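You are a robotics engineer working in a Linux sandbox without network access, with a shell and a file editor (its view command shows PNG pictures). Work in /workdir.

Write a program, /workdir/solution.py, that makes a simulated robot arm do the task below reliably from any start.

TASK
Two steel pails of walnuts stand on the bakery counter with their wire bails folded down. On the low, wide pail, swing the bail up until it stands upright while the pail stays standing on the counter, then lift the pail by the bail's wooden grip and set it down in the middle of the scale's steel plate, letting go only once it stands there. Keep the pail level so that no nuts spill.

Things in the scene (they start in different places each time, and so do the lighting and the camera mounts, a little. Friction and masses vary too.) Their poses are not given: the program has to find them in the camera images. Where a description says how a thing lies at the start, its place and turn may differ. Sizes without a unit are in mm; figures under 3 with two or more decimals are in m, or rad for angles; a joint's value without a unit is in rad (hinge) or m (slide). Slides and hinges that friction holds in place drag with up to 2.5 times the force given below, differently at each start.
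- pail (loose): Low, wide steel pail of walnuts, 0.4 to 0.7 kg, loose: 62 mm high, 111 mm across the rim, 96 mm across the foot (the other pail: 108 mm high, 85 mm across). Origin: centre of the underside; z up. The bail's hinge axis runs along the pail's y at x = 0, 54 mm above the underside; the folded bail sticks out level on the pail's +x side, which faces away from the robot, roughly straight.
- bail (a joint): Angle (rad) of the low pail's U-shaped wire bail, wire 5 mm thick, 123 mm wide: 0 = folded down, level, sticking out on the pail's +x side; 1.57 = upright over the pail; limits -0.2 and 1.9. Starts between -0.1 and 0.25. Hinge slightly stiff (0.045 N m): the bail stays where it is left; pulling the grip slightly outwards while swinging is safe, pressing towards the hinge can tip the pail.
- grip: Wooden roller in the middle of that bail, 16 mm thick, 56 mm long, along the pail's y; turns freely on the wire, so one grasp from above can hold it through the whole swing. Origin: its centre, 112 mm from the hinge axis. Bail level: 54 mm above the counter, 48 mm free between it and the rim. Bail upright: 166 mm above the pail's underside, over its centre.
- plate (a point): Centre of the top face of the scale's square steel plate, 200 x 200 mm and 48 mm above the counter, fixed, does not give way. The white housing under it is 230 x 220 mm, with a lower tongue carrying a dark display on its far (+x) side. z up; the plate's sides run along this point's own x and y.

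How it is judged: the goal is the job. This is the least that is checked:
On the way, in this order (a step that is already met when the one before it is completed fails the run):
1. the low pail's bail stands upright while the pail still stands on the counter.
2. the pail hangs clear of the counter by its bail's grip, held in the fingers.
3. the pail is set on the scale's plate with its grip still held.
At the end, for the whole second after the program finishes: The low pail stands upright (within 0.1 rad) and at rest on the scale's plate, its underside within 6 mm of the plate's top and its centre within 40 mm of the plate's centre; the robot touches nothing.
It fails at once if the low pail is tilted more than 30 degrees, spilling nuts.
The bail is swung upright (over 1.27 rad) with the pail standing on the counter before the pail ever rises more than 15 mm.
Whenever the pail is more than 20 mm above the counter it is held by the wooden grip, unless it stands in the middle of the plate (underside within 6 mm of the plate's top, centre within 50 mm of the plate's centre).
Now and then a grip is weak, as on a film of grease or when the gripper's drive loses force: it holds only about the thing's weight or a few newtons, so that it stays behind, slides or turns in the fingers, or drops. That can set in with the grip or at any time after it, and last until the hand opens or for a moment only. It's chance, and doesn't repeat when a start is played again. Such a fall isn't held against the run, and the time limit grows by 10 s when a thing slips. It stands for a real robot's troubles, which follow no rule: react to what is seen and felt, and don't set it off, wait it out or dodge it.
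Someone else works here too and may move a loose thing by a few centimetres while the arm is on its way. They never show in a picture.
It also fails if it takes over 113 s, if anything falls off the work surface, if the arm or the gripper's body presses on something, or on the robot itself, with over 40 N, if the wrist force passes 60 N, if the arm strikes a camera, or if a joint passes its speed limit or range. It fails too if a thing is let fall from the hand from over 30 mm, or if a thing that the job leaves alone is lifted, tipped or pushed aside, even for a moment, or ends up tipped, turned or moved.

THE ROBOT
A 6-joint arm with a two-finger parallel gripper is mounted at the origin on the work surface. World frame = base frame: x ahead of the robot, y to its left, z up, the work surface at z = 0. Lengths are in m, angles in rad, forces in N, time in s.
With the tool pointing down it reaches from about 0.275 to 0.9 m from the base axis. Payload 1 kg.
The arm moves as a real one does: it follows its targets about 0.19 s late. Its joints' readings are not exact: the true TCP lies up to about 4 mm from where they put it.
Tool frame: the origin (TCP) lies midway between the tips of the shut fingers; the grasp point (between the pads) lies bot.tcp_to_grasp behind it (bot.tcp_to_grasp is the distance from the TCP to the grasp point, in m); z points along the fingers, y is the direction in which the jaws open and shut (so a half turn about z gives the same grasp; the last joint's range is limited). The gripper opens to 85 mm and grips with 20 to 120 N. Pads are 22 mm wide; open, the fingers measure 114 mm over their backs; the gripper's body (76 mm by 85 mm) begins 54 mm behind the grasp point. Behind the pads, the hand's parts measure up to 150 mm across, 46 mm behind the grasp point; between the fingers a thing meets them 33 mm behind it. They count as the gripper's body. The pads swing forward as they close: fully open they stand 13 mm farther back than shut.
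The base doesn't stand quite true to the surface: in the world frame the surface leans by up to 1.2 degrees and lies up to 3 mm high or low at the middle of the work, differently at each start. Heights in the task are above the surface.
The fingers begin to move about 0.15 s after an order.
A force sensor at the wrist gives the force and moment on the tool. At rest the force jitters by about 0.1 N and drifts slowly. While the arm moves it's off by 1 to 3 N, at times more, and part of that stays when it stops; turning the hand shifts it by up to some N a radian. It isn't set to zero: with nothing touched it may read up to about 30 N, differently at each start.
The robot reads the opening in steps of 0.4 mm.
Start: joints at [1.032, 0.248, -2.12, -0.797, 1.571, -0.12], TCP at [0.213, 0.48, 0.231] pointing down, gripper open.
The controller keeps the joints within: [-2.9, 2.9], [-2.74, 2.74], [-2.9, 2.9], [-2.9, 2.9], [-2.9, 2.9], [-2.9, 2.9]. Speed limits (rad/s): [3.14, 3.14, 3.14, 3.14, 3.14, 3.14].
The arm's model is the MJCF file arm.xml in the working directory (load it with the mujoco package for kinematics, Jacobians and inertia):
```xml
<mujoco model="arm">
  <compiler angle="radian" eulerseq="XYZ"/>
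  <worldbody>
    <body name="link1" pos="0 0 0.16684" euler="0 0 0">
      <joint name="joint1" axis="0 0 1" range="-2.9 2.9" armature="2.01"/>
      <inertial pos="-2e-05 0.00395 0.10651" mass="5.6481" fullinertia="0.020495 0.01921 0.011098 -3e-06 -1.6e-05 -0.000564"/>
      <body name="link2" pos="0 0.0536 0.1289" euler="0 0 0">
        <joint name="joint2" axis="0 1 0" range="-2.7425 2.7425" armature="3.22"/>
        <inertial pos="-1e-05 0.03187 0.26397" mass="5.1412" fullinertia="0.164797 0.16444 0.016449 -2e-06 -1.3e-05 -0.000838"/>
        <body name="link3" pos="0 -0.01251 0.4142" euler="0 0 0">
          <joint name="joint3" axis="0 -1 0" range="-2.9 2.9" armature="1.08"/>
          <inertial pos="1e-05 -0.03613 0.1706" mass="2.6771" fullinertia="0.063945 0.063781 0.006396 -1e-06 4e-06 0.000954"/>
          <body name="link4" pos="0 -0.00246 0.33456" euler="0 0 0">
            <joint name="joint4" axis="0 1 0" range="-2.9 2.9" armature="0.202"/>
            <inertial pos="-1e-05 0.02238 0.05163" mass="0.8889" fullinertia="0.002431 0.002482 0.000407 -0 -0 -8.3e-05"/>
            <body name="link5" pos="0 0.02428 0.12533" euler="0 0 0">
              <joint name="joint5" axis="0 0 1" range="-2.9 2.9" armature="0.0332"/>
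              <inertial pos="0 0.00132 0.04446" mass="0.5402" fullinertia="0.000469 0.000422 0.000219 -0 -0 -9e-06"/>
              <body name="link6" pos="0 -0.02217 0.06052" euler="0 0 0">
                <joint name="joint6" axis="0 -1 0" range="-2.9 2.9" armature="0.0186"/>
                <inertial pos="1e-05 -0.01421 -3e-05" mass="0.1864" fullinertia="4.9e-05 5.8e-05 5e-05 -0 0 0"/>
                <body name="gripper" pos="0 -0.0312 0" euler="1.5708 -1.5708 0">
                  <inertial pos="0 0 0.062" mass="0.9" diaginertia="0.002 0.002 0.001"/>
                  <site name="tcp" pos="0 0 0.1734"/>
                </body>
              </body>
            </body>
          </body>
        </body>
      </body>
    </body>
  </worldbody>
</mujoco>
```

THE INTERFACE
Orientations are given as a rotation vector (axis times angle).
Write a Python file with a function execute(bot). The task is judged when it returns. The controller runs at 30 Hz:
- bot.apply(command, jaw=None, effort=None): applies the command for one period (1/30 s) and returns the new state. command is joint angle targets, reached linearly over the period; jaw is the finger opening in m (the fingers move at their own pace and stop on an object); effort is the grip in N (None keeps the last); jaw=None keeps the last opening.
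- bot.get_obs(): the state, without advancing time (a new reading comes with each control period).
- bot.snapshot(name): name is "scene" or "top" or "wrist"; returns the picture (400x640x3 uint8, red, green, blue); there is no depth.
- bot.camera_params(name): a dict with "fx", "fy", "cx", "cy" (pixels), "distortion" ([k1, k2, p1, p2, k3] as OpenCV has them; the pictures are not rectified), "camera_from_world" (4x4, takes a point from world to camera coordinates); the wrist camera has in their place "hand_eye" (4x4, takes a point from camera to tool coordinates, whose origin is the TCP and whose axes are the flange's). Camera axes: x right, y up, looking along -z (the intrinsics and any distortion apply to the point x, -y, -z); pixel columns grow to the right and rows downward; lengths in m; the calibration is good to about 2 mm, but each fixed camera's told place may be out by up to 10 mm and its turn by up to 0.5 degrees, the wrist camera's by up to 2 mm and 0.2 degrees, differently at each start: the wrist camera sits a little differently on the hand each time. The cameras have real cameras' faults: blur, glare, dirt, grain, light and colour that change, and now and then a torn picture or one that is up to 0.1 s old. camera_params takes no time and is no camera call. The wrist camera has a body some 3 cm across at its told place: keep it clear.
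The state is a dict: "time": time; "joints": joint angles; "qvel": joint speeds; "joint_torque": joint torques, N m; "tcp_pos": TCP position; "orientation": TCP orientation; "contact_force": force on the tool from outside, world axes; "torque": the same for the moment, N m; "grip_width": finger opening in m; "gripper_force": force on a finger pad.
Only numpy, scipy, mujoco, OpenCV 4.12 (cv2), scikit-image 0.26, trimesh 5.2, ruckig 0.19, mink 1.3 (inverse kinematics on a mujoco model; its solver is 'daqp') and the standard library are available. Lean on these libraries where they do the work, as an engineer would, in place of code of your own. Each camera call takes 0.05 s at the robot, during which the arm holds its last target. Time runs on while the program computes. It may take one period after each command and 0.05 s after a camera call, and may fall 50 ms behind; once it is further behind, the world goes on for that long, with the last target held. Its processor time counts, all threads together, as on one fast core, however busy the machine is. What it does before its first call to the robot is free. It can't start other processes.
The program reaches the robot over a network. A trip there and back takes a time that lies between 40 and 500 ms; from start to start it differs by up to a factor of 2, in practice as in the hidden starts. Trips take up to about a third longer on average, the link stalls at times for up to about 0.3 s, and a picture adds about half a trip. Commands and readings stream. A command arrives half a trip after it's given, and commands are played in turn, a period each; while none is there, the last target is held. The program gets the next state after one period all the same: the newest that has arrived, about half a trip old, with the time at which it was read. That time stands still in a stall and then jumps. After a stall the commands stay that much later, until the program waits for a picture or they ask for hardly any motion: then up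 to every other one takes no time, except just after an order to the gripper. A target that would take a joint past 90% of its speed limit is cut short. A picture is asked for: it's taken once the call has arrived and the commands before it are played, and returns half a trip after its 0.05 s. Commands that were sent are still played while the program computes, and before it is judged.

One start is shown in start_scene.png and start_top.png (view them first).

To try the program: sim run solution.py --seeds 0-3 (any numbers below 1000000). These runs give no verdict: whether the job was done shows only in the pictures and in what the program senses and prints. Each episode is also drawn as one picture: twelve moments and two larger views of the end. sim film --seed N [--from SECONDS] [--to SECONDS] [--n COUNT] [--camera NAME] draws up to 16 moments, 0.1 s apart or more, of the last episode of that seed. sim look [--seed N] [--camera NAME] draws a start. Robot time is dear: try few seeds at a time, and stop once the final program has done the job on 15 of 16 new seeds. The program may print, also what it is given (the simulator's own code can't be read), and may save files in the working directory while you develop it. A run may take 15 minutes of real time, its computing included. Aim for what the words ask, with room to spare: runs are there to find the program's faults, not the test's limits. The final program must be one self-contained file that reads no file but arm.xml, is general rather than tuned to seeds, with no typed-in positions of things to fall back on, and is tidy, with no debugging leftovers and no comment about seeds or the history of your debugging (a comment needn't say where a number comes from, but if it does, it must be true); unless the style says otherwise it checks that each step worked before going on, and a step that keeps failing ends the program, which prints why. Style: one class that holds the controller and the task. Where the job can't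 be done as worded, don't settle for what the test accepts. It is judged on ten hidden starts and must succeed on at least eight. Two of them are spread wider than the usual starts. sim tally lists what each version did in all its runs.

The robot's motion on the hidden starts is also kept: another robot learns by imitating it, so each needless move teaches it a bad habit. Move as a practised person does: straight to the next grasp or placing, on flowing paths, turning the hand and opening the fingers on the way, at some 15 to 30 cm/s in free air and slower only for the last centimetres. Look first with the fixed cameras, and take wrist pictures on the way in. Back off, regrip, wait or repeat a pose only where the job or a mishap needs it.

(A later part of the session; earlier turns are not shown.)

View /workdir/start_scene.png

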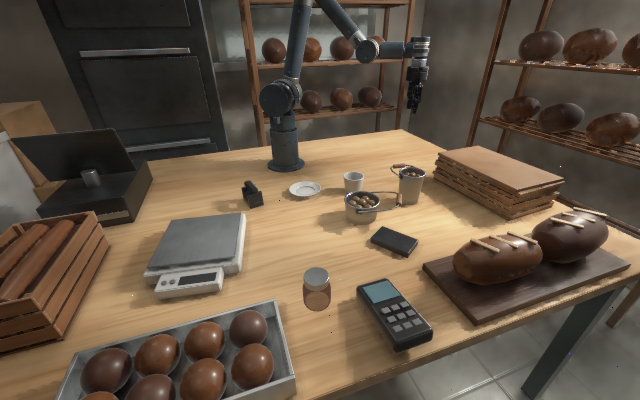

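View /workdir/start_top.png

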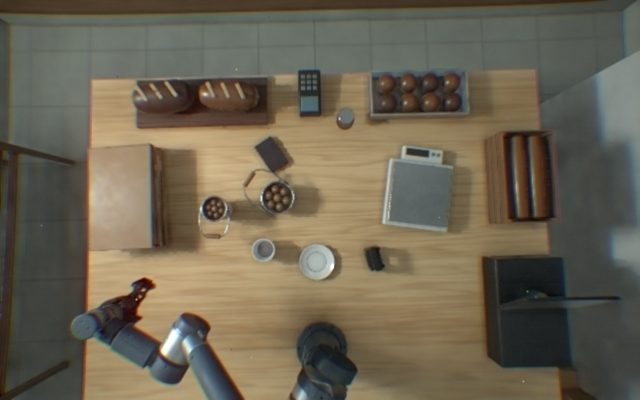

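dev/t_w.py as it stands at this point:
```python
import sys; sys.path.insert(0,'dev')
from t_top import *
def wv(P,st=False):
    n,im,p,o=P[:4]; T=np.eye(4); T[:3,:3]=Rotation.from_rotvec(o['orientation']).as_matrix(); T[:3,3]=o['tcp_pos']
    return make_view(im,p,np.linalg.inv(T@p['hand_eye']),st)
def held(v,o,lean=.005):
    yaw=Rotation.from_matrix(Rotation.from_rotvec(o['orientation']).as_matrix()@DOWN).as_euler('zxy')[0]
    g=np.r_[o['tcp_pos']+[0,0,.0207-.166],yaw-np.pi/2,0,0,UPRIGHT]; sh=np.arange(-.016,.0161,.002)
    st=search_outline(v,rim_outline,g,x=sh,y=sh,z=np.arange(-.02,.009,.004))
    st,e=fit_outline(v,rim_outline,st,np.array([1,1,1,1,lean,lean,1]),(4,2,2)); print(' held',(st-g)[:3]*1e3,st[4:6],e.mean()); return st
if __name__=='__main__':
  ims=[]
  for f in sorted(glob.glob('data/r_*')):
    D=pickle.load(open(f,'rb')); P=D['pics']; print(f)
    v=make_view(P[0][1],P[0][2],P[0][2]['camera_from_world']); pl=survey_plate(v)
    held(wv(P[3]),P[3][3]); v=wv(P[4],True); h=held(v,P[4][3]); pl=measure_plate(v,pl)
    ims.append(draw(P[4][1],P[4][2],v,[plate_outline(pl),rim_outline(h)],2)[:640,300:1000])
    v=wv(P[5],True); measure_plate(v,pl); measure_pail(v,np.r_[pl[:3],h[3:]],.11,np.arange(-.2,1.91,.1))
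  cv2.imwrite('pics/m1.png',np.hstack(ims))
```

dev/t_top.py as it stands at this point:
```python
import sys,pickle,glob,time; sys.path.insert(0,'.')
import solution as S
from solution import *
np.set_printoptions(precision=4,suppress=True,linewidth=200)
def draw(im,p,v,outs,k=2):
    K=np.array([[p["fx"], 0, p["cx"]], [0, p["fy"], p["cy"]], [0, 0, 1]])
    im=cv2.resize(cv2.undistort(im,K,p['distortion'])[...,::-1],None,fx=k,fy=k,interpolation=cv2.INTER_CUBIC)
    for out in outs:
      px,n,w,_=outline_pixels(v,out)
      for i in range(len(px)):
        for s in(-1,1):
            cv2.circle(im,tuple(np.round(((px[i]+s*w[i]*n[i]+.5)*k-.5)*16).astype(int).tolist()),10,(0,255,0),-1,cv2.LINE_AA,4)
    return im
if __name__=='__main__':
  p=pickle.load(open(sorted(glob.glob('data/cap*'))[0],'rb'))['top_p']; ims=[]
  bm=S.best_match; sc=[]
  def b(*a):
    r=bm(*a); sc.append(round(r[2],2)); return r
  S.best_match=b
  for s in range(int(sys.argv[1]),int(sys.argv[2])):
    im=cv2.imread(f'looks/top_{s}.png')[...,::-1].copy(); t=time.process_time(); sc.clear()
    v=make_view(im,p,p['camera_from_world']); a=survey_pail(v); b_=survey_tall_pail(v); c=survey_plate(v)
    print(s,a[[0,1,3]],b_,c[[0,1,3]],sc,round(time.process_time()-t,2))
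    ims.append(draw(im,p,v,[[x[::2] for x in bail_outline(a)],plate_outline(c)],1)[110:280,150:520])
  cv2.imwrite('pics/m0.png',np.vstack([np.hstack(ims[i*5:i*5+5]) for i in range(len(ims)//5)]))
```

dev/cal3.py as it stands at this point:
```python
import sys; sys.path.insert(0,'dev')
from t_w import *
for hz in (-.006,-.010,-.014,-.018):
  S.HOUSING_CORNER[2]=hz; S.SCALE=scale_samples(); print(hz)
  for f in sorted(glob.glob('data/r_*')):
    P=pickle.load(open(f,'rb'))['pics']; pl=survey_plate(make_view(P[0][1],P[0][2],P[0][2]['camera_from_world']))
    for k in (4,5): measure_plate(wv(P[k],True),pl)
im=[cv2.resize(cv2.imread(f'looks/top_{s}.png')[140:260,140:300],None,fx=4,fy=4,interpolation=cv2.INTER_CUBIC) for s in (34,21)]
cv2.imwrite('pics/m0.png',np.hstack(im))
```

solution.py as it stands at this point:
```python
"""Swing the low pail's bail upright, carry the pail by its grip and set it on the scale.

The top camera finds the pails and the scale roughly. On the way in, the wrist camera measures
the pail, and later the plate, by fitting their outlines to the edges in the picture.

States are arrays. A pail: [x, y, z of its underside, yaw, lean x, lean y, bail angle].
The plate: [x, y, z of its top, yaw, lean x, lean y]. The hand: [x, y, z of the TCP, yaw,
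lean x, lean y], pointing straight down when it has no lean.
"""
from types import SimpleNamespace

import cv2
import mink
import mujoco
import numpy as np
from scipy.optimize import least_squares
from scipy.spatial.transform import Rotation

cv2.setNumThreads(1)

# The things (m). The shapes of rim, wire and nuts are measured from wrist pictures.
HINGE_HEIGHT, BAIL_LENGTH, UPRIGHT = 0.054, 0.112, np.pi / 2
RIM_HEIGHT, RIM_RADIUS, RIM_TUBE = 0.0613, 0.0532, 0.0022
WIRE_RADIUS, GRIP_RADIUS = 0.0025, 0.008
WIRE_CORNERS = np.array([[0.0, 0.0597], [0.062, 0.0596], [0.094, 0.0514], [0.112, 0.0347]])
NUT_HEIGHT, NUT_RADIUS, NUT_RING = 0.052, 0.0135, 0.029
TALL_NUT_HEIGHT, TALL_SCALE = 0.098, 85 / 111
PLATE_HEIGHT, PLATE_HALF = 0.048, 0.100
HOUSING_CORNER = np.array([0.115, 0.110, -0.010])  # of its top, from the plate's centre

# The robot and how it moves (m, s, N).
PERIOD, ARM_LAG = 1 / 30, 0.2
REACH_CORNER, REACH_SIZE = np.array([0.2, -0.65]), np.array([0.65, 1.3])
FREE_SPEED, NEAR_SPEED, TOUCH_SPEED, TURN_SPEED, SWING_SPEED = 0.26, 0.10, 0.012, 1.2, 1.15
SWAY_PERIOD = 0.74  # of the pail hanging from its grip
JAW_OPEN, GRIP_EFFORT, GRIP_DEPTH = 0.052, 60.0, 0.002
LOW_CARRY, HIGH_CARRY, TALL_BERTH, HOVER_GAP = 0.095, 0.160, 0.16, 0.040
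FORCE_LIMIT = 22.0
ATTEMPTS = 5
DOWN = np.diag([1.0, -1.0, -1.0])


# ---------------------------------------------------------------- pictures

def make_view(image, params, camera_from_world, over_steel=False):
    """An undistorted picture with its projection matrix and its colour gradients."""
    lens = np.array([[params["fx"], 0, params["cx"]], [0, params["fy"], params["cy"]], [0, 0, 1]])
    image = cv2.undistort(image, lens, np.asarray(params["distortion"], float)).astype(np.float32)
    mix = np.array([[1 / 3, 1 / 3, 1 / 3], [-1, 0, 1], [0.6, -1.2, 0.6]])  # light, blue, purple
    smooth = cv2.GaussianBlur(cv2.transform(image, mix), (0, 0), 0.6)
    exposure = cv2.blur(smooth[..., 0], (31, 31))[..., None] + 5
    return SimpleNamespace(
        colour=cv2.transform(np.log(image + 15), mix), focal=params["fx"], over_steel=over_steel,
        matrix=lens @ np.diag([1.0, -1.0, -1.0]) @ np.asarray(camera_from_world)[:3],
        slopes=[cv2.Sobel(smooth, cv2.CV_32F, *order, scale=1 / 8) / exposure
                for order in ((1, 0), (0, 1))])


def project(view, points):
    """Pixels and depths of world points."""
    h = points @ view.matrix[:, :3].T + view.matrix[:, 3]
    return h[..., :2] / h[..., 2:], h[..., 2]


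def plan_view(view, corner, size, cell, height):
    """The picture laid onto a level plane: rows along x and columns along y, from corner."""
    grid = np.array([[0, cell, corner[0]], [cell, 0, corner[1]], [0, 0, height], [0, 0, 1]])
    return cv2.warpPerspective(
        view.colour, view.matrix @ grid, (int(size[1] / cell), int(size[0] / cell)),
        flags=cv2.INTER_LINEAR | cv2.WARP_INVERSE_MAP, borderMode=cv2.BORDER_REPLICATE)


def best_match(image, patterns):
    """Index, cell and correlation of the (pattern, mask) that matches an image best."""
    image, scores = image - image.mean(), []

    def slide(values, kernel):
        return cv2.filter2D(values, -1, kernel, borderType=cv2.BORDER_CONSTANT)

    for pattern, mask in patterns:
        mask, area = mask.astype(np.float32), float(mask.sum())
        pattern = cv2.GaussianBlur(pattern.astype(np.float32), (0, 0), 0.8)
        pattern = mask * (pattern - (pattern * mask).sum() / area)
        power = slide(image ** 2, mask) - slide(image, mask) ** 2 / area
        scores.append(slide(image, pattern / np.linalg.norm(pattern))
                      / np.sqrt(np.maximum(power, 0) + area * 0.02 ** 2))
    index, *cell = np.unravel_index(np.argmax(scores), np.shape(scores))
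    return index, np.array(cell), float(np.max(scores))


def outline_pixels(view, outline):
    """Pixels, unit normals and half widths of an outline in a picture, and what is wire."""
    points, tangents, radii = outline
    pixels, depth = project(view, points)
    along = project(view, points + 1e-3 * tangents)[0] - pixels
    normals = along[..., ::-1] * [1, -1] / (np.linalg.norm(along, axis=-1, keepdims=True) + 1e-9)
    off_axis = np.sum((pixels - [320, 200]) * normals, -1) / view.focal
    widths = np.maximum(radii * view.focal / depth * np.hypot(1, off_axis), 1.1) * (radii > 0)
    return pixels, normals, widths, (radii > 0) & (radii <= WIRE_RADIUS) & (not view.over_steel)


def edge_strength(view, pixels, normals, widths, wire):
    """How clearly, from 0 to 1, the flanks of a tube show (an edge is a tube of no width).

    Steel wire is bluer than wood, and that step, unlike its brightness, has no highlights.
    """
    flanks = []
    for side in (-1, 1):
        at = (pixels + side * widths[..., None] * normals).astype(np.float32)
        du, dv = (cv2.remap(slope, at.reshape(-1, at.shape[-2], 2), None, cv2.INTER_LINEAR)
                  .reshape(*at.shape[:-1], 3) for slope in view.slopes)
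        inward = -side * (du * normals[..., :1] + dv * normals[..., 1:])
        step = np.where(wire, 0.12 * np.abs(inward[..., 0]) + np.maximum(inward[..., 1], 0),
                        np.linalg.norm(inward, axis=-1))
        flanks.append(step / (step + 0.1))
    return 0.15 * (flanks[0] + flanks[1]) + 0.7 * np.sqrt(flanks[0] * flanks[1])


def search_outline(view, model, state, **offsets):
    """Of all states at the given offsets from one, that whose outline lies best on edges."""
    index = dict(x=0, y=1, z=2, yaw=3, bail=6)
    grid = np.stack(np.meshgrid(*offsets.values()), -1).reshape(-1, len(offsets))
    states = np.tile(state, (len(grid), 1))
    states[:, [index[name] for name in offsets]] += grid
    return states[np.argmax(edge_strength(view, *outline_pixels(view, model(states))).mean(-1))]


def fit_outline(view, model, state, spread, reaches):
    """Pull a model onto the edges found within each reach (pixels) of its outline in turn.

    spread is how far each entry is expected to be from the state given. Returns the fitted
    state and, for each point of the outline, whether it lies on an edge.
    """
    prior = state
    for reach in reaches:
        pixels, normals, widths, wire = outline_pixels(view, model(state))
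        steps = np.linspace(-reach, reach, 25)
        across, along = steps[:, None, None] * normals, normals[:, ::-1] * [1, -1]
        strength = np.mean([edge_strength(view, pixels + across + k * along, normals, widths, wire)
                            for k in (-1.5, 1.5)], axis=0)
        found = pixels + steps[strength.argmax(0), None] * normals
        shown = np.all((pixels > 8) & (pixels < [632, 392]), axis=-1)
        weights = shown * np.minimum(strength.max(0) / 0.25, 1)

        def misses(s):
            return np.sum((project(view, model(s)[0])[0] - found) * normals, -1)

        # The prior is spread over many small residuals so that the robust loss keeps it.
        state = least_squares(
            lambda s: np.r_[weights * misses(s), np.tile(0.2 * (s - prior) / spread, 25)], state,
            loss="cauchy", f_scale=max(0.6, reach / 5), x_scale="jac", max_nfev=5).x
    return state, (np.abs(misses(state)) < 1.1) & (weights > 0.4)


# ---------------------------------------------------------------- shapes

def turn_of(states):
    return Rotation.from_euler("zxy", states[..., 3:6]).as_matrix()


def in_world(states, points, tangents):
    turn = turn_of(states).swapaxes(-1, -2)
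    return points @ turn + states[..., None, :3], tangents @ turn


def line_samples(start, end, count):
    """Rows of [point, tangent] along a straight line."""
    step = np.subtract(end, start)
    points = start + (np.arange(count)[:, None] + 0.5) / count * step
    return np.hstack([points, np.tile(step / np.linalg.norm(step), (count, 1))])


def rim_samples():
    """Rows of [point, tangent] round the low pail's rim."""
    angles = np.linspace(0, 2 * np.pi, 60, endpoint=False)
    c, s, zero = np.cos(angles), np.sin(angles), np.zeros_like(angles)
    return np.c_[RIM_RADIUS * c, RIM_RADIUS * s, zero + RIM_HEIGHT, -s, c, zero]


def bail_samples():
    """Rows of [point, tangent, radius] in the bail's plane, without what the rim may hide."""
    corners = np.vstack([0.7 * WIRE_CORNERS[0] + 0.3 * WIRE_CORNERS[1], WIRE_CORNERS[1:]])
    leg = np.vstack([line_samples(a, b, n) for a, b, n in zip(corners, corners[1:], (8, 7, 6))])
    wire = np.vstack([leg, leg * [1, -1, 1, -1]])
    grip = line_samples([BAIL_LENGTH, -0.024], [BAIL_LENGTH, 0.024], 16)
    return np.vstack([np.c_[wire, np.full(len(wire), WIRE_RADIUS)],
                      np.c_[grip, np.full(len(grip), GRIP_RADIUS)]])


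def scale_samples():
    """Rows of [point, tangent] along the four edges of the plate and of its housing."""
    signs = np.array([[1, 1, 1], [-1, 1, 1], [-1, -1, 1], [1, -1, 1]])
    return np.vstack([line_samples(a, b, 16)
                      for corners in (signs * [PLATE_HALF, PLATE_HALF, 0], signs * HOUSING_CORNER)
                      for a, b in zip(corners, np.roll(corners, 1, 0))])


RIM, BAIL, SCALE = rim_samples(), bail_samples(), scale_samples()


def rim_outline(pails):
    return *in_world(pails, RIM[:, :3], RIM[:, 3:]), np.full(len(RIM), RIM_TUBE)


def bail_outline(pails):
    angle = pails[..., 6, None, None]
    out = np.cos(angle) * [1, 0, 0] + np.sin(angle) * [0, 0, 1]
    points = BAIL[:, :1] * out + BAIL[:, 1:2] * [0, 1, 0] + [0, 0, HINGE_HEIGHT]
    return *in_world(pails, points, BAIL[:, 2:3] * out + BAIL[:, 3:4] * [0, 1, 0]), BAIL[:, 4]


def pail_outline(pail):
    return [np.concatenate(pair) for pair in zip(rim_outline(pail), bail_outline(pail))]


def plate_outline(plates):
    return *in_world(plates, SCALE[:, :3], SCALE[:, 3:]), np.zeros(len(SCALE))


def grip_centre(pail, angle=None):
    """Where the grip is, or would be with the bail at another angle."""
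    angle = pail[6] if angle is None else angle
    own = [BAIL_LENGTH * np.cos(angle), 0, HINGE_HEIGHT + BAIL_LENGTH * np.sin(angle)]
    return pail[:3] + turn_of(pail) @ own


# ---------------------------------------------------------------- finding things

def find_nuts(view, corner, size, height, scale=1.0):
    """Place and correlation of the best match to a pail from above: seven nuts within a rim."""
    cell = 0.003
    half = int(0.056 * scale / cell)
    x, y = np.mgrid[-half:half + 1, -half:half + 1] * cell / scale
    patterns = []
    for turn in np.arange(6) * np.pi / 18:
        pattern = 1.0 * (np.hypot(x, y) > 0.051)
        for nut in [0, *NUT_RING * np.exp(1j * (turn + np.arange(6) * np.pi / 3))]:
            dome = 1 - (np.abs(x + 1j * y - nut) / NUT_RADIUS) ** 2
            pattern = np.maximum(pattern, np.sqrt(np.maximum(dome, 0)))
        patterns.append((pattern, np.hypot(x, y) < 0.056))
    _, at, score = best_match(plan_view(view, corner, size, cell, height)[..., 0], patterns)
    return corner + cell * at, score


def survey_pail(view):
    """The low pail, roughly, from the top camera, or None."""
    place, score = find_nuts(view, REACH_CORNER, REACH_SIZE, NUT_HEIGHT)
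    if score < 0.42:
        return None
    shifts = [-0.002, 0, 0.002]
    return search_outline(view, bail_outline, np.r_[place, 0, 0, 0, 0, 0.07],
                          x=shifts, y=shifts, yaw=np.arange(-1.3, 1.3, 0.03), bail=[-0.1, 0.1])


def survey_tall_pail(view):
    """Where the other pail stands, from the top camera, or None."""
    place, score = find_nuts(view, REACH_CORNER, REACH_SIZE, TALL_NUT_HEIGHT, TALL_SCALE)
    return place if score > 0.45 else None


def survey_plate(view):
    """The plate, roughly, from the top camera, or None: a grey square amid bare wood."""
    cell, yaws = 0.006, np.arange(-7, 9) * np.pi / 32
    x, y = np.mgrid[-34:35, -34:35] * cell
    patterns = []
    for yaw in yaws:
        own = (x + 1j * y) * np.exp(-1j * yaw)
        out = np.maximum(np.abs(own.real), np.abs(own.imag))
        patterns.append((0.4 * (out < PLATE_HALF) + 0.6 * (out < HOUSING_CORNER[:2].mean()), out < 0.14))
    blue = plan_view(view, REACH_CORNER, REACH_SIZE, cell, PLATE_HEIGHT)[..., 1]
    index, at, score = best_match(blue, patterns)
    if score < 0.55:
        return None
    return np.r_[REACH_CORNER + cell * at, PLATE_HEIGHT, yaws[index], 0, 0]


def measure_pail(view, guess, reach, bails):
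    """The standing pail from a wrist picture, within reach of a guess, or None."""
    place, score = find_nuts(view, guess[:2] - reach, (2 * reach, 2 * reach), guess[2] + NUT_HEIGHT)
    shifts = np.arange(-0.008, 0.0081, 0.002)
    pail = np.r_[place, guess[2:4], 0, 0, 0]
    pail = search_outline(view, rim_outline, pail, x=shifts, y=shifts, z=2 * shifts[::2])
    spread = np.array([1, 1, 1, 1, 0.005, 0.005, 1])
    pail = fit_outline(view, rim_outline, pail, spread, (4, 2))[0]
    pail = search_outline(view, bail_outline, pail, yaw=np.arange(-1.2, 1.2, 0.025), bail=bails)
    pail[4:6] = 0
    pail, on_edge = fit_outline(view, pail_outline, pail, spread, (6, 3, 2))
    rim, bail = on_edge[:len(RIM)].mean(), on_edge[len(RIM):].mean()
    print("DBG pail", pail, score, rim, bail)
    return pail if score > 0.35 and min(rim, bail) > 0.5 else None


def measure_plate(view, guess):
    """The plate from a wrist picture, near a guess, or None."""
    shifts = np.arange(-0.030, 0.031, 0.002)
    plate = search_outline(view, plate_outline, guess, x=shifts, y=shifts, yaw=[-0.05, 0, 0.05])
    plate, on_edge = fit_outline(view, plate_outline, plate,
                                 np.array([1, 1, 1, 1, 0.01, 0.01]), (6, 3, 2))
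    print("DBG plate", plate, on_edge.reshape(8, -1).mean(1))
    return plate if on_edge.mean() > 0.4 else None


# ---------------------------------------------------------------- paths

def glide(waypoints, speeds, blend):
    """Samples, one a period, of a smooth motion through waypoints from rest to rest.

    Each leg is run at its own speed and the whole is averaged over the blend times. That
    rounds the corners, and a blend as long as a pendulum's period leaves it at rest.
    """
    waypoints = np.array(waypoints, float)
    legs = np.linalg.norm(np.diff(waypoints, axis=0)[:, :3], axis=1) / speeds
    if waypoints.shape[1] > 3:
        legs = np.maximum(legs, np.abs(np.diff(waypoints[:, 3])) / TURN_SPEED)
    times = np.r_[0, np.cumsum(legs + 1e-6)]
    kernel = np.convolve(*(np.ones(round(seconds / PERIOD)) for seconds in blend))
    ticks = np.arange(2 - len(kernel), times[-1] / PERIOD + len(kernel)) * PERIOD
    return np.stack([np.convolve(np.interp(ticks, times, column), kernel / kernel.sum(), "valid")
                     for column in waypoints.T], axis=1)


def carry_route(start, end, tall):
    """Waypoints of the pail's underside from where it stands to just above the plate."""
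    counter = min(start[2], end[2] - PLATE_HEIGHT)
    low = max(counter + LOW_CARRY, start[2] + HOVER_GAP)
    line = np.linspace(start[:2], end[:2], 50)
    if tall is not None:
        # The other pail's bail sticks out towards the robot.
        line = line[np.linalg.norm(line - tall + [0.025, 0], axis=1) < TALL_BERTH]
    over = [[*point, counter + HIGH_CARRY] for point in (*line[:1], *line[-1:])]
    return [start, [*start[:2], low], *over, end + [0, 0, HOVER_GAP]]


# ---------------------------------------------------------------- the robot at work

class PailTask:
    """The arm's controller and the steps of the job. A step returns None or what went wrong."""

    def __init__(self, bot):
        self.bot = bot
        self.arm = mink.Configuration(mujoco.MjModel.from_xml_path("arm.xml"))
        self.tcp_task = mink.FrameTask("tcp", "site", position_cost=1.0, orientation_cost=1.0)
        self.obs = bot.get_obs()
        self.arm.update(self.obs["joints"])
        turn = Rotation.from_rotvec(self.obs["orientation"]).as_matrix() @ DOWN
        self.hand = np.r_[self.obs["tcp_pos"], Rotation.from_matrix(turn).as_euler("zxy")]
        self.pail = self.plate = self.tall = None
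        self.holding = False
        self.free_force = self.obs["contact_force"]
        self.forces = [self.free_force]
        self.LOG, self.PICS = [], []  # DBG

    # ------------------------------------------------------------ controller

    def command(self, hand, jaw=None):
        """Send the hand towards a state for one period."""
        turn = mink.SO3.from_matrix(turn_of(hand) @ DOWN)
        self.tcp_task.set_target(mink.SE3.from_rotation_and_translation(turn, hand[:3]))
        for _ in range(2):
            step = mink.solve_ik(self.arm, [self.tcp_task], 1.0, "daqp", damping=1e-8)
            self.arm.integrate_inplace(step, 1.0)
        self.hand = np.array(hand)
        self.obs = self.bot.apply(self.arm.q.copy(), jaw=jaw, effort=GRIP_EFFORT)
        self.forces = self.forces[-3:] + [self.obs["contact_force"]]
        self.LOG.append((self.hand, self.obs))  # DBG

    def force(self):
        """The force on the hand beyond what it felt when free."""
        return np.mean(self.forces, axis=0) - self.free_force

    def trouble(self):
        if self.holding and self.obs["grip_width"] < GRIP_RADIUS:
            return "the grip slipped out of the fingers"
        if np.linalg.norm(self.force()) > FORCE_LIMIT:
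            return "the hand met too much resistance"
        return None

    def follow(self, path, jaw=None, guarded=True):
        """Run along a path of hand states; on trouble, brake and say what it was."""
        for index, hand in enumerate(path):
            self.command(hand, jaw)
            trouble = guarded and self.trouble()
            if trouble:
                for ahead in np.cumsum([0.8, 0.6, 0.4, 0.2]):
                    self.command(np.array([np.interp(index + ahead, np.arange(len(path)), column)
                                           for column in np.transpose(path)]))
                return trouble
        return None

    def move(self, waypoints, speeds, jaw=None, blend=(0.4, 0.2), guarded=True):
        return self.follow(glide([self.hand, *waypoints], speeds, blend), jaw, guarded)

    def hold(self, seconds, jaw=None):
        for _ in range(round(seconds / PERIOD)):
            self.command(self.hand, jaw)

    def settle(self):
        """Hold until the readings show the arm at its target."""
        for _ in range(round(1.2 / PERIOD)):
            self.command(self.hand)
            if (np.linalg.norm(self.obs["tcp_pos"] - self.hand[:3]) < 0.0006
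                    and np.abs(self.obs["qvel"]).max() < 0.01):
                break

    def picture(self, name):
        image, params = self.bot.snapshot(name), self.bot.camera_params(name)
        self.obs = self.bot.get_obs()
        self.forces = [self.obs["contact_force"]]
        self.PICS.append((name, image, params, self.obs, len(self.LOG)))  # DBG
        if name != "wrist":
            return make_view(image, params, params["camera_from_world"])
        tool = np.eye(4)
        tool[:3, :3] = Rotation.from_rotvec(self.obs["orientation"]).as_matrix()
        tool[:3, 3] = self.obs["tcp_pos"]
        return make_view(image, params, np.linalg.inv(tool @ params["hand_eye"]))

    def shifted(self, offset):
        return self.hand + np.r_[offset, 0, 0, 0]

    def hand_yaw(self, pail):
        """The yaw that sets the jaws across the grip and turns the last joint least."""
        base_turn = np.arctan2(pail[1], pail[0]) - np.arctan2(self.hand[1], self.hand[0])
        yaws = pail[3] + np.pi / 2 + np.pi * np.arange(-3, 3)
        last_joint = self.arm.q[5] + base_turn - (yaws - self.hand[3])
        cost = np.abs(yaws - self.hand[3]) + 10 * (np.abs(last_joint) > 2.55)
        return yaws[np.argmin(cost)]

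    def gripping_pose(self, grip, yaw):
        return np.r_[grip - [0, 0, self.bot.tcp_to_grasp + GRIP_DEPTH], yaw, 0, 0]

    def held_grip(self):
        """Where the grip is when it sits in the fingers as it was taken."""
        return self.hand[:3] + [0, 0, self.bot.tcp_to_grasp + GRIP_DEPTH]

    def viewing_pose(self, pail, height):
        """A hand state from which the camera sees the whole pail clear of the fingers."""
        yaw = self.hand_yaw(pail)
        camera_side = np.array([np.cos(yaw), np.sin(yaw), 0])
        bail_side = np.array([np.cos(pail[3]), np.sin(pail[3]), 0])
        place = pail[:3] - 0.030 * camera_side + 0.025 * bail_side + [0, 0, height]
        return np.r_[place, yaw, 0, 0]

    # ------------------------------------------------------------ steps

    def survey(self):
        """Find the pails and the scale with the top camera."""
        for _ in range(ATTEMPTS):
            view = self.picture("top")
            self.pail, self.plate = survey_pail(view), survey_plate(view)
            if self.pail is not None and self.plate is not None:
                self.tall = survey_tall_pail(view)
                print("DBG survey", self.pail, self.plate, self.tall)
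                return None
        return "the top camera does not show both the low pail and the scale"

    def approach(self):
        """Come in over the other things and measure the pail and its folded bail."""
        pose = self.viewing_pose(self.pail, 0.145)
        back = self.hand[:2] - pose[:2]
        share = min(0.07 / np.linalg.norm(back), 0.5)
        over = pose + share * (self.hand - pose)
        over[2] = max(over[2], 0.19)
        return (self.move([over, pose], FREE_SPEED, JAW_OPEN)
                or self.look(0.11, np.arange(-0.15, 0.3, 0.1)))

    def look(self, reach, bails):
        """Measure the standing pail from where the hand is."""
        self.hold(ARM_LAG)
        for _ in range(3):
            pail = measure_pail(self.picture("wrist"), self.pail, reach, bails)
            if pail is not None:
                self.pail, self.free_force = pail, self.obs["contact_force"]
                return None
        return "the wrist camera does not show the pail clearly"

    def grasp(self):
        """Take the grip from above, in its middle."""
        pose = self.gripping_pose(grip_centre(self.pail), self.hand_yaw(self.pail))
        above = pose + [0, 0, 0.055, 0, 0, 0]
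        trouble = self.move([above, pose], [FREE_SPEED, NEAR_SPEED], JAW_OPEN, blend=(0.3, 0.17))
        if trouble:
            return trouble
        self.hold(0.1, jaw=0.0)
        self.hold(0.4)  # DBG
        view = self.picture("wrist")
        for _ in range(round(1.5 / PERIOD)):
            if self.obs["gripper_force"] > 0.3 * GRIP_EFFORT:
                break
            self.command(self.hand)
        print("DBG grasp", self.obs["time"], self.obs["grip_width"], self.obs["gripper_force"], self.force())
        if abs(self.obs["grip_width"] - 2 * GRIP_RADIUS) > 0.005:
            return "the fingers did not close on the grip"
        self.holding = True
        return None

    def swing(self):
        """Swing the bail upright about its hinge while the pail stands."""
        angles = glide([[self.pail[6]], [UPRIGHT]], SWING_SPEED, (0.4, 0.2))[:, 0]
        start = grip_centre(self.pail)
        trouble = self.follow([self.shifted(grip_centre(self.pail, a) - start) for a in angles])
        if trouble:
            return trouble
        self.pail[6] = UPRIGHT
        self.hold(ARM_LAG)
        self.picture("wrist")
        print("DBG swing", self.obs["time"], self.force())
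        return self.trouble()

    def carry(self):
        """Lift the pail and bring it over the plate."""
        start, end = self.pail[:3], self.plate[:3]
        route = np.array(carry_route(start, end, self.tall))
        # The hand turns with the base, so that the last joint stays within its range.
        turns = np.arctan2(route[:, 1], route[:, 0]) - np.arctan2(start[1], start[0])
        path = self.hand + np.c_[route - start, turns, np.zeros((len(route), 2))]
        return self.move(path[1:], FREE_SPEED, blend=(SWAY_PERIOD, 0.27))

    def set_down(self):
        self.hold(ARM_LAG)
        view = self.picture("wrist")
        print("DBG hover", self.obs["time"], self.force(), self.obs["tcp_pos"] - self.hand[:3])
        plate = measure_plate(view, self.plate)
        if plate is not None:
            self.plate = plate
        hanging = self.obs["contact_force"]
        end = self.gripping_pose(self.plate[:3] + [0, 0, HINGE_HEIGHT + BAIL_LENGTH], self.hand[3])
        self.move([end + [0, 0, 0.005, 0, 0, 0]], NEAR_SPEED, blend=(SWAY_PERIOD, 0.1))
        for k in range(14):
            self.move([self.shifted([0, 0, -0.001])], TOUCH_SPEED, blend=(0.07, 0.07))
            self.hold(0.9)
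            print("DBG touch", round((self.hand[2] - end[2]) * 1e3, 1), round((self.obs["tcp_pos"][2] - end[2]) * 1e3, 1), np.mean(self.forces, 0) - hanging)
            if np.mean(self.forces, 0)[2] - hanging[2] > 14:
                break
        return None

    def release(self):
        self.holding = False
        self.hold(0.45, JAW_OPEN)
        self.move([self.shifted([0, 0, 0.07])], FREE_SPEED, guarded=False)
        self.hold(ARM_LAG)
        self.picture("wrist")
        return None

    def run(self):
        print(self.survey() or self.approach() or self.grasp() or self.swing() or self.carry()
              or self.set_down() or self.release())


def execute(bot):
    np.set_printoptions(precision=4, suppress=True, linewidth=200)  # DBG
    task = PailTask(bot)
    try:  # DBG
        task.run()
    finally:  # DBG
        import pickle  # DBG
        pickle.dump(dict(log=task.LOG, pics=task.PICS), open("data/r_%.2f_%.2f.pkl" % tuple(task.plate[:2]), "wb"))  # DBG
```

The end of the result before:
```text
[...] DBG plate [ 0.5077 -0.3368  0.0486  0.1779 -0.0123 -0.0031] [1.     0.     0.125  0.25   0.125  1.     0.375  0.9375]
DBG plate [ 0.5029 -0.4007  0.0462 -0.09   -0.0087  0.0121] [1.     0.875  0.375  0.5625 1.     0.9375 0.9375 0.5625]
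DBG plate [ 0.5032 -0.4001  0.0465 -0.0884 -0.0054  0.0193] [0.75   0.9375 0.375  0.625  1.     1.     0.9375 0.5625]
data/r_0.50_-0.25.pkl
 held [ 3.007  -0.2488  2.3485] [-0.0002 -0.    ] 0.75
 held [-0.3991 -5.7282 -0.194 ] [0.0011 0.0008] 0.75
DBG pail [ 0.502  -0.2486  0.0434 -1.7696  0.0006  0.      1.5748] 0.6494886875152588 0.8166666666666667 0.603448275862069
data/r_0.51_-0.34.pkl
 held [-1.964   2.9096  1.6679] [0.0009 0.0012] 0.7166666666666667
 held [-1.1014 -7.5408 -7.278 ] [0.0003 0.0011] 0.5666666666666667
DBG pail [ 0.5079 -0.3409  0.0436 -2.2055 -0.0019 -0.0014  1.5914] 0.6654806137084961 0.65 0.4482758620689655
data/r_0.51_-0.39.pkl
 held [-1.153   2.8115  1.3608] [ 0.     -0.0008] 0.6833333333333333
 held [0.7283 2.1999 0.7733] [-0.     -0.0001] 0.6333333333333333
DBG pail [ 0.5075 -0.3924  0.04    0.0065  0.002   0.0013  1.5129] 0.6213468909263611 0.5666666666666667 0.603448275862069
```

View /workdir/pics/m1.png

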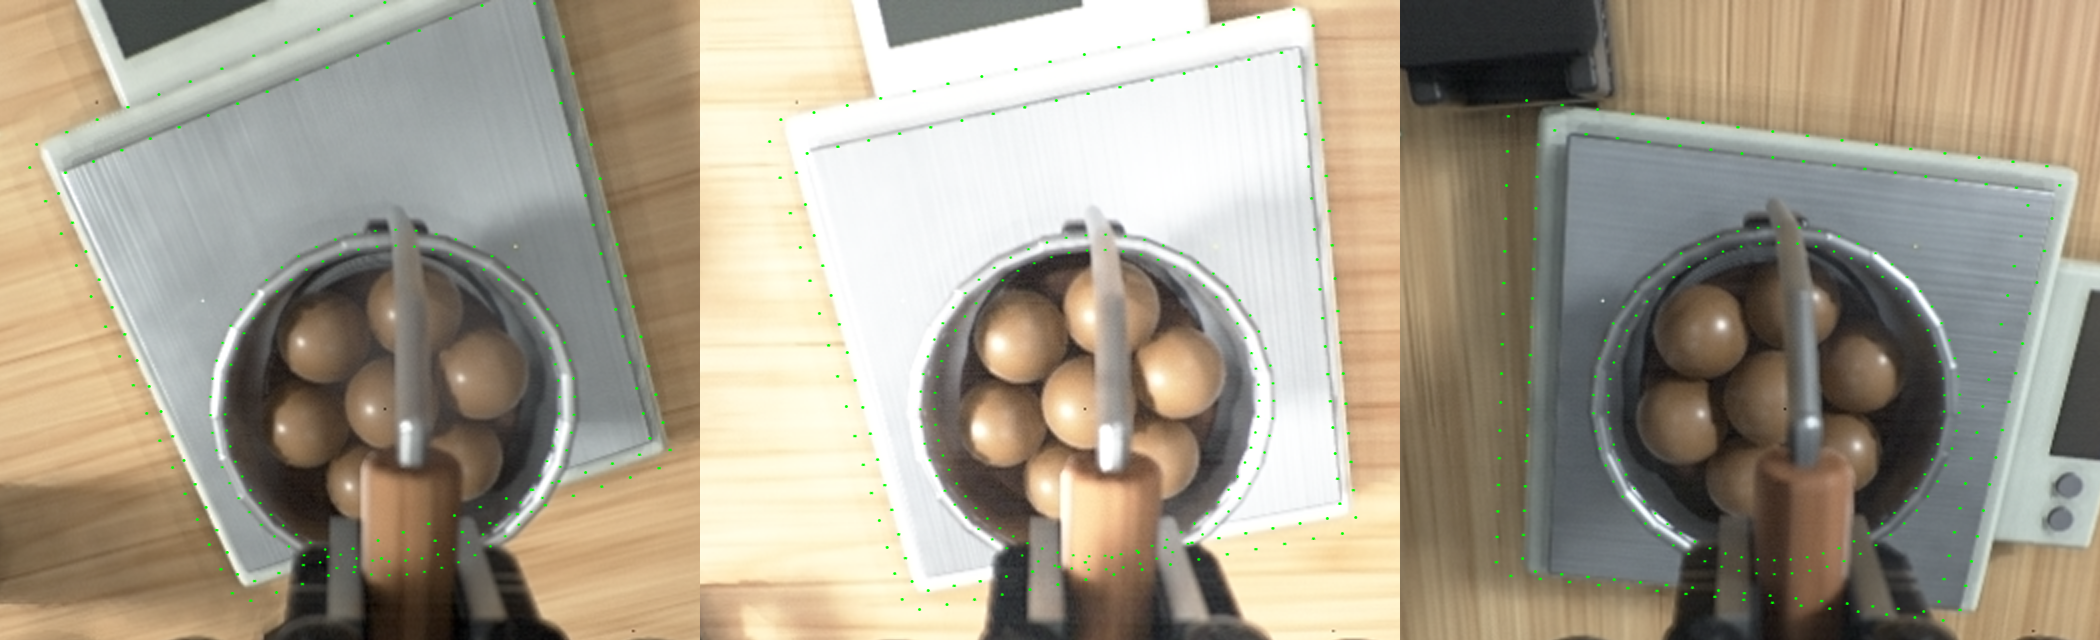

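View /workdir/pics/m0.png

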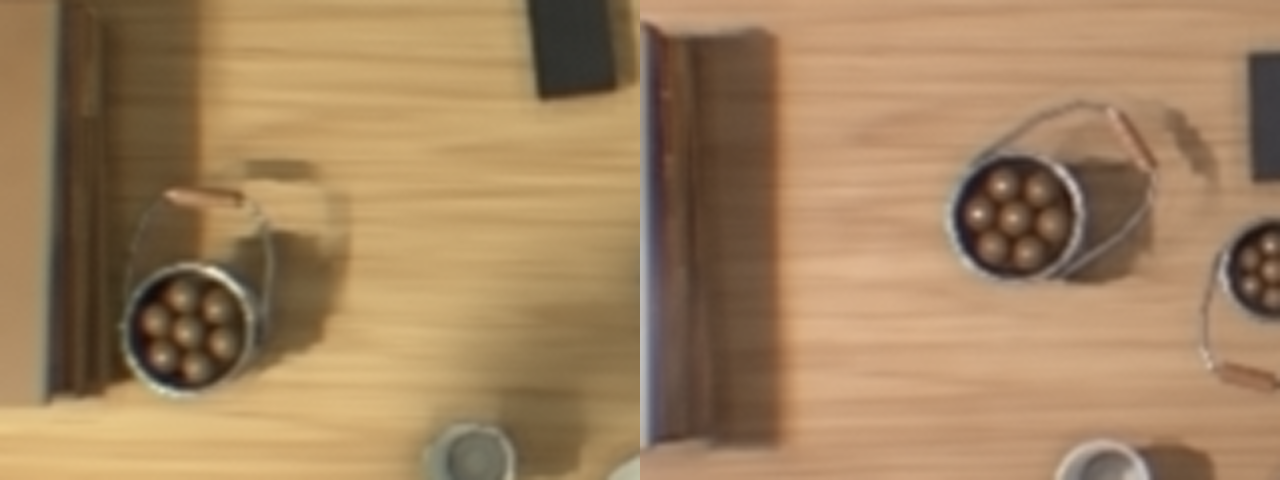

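```bash
cd /workdir; (for s in $(seq 40 119); do f=$(sim look --seed $s --camera top | sed 's/picture: //'); mv $f looks/top_$s.png; done); python - <<'E'
s=open('solution.py').read()
a=s.index("def scale_samples"); b=s.index("RIM, BAIL, SCALE =")
s=s[:a]+'''def housing_samples():
    """Rows of [point, tangent] round the scale's housing, without where its tongue joins."""
    corners = HOUSING_CORNER * [[1, 1, 1], [-1, 1, 1], [-1, -1, 1], [1, -1, 1]]
    rows = np.vstack([line_samples(a, b, 24)[1:-1] for a, b in zip(corners, np.roll(corners, -1, 0))])
    return rows[(rows[:, 0] < 0) | (np.abs(rows[:, 1]) > 0.07)]


'''+s[b:]
s=s.replace("SCALE = rim_samples(), bail_samples(), scale_samples()","HOUSING = rim_samples(), bail_samples(), housing_samples()").replace("SCALE[:, :3], SCALE[:, 3:]), np.zeros(len(SCALE))","HOUSING[:, :3], HOUSING[:, 3:]), np.zeros(len(HOUSING))").replace("plate_outline","housing_outline").replace("on_edge.reshape(8, -1).mean(1)","on_edge.mean()")
s=s.replace("(radii > 0) & (radii <= WIRE_RADIUS) & (not view.over_steel)","radii <= (0 if view.over_steel else WIRE_RADIUS)")
s=s.replace("inward = -side * (du * normals[..., :1] + dv * normals[..., 1:])","inward = np.where(widths > 0, -side, 1)[..., None] * (du * normals[..., :1] + dv * normals[..., 1:])")
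s=s.replace('''    shifts = np.arange(-0.030, 0.031, 0.002)
    plate = search_outline(view, housing_outline, guess, x=shifts, y=shifts, yaw=[-0.05, 0, 0.05])
''','''    shifts = np.arange(-0.033, 0.034, 0.003)
    plate = search_outline(view, housing_outline, guess, x=shifts, y=shifts, yaw=[-0.04, 0, 0.04])
''').replace("np.array([1, 1, 1, 1, 0.01, 0.01]), (6, 3, 2))","np.array([1, 1, 1, 1, 0.005, 0.005]), (12, 6, 3, 2))")
s=s.replace('''

# ---------------------------------------------------------------- paths''','''

def measure_sag(before, after, pail):
    """How far the held pail slid down between two pictures, by the nuts' size, or None."""
    (column, row), depth = project(before, pail[:3] + [0, 0, NUT_HEIGHT])
    radius = int((NUT_RING + NUT_RADIUS) * before.focal / depth)
    down, right = np.mgrid[-radius:radius + 1, -radius:radius + 1].astype(np.float32)
    mask = (np.hypot(down, right) < radius) & (down < 0.15 * radius)  # the hand hides the rest
    sags = np.arange(-0.004, 0.026, 0.001)
    patterns = [(cv2.remap(before.colour[..., 1], float(column) + right * zoom,
                           float(row) + down * zoom, cv2.INTER_LINEAR), mask)
                for zoom in (1 + sags / depth).tolist()]
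    size = 2 * radius + 70
    around = cv2.getRectSubPix(np.ascontiguousarray(after.colour[..., 1]), (size, size),
                               (float(column), float(row)))
    index, _, score = best_match(around, patterns)
    print("DBG sag", sags[index], score)
    return sags[index] if score > 0.6 else None


# ---------------------------------------------------------------- paths''')
open('solution.py','w').write(s)
E
sed -i 's/plate_outline/housing_outline/' dev/*.py
cat > dev/cal3.py <<'E'
import sys; sys.path.insert(0,'dev')
from t_w import *
for hz in (-.012,-.016):
  S.HOUSING_CORNER[2]=hz; S.HOUSING=housing_samples(); print(hz)
  for f in sorted(glob.glob('data/r_*')):
    P=pickle.load(open(f,'rb'))['pics']; pl=survey_plate(make_view(P[0][1],P[0][2],P[0][2]['camera_from_world']))
    for k in (4,5): measure_plate(wv(P[k],True),pl)
    t=time.process_time(); measure_sag(wv(P[3]),wv(P[4]),P[3][3]['tcp_pos']-[0,0,.1453]); print(time.process_time()-t)
E
python dev/cal3.py
cat > dev/t_yaw.py <<'E'
import sys; sys.path.insert(0,'dev')
from t_top import *
p=pickle.load(open(sorted(glob.glob('data/cap*'))[0],'rb'))['top_p']
bm=S.best_match; sc=[]
def b(*a):
    r=bm(*a); sc.append(r); return r
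S.best_match=b; R=[]
for s in range(120):
    im=cv2.imread(f'looks/top_{s}.png')[...,::-1].copy(); sc.clear()
    v=make_view(im,p,p['camera_from_world']); a=survey_pail(v); t=survey_tall_pail(v); c=survey_plate(v)
    R.append([s,*a[[0,1,3]],(np.degrees(a[3])+20-sc[0][0]*10+30)%60-30,*(t if t is not None else (0,0)),*c[[0,1,3]],*[x[2] for x in sc],np.linalg.norm(a[:2]-t),np.linalg.norm(grip_centre(a)[:2]-t)])
R=np.array(R); print(R.min(0));print(R.max(0)); print(R[abs(R[:,4])>9])
E
python dev/t_yaw.py
```

```text
-0.012
DBG plate [ 0.5021 -0.2484  0.0382  0.0778 -0.0007  0.0008] 0.7361111111111112
DBG plate [ 0.5016 -0.2471  0.0407  0.081  -0.0011  0.0009] 0.8611111111111112
DBG sag 0.009000000000000001 0.8383532166481018
0.22397142699999995
DBG plate [ 0.5101 -0.3387  0.0408  0.1784  0.001   0.0023] 0.8055555555555556
DBG plate [ 0.5094 -0.3374  0.0422  0.1795  0.0018  0.0025] 0.875
DBG sag -0.002 0.5646461844444275
0.221634165
DBG plate [ 0.5026 -0.4009  0.0397 -0.0861 -0.0007  0.0018] 0.7361111111111112
DBG plate [ 0.5023 -0.4003  0.0406 -0.085  -0.0004  0.0022] 0.875
DBG sag -0.004 0.9010396599769592
0.21986351400000026
-0.016
DBG plate [ 0.5021 -0.2484  0.0423  0.0778 -0.0007  0.0008] 0.7361111111111112
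DBG plate [ 0.5017 -0.2471  0.0447  0.0808 -0.0012  0.0009] 0.8611111111111112
DBG sag 0.009000000000000001 0.8383532166481018
0.2164484230000001
DBG plate [ 0.5101 -0.3387  0.0448  0.1782  0.0012  0.0025] 0.8333333333333334
DBG plate [ 0.5095 -0.3374  0.0462  0.1795  0.0017  0.0026] 0.875
DBG sag -0.002 0.5646461844444275
0.22253757599999968
DBG plate [ 0.5026 -0.4009  0.0437 -0.0862 -0.0006  0.0018] 0.7361111111111112
DBG plate [ 0.5023 -0.4003  0.0447 -0.0849 -0.0002  0.0022] 0.875
DBG sag -0.004 0.9010396599769592
0.22077855499999988
[ 0.      0.336  -0.151  -1.09   -8.8541  0.401  -0.077   0.32   -0.44   -0.2945  0.5732  0.5169  0.8369  0.1384  0.1149]
[119.       0.615    0.453    1.16    16.4631   0.572    0.382    0.59    -0.176    0.2945   0.8795   0.7629   0.9178   0.501    0.5305]
[[34.      0.431   0.453   1.16   16.4631  0.476   0.025   0.5    -0.272   0.0982  0.7852  0.5981  0.8903  0.4304  0.5292]
 [77.      0.555  -0.084  -0.16   10.8327  0.5     0.337   0.422  -0.314  -0.1963  0.7479  0.5357  0.8828  0.4246  0.4682]]
```

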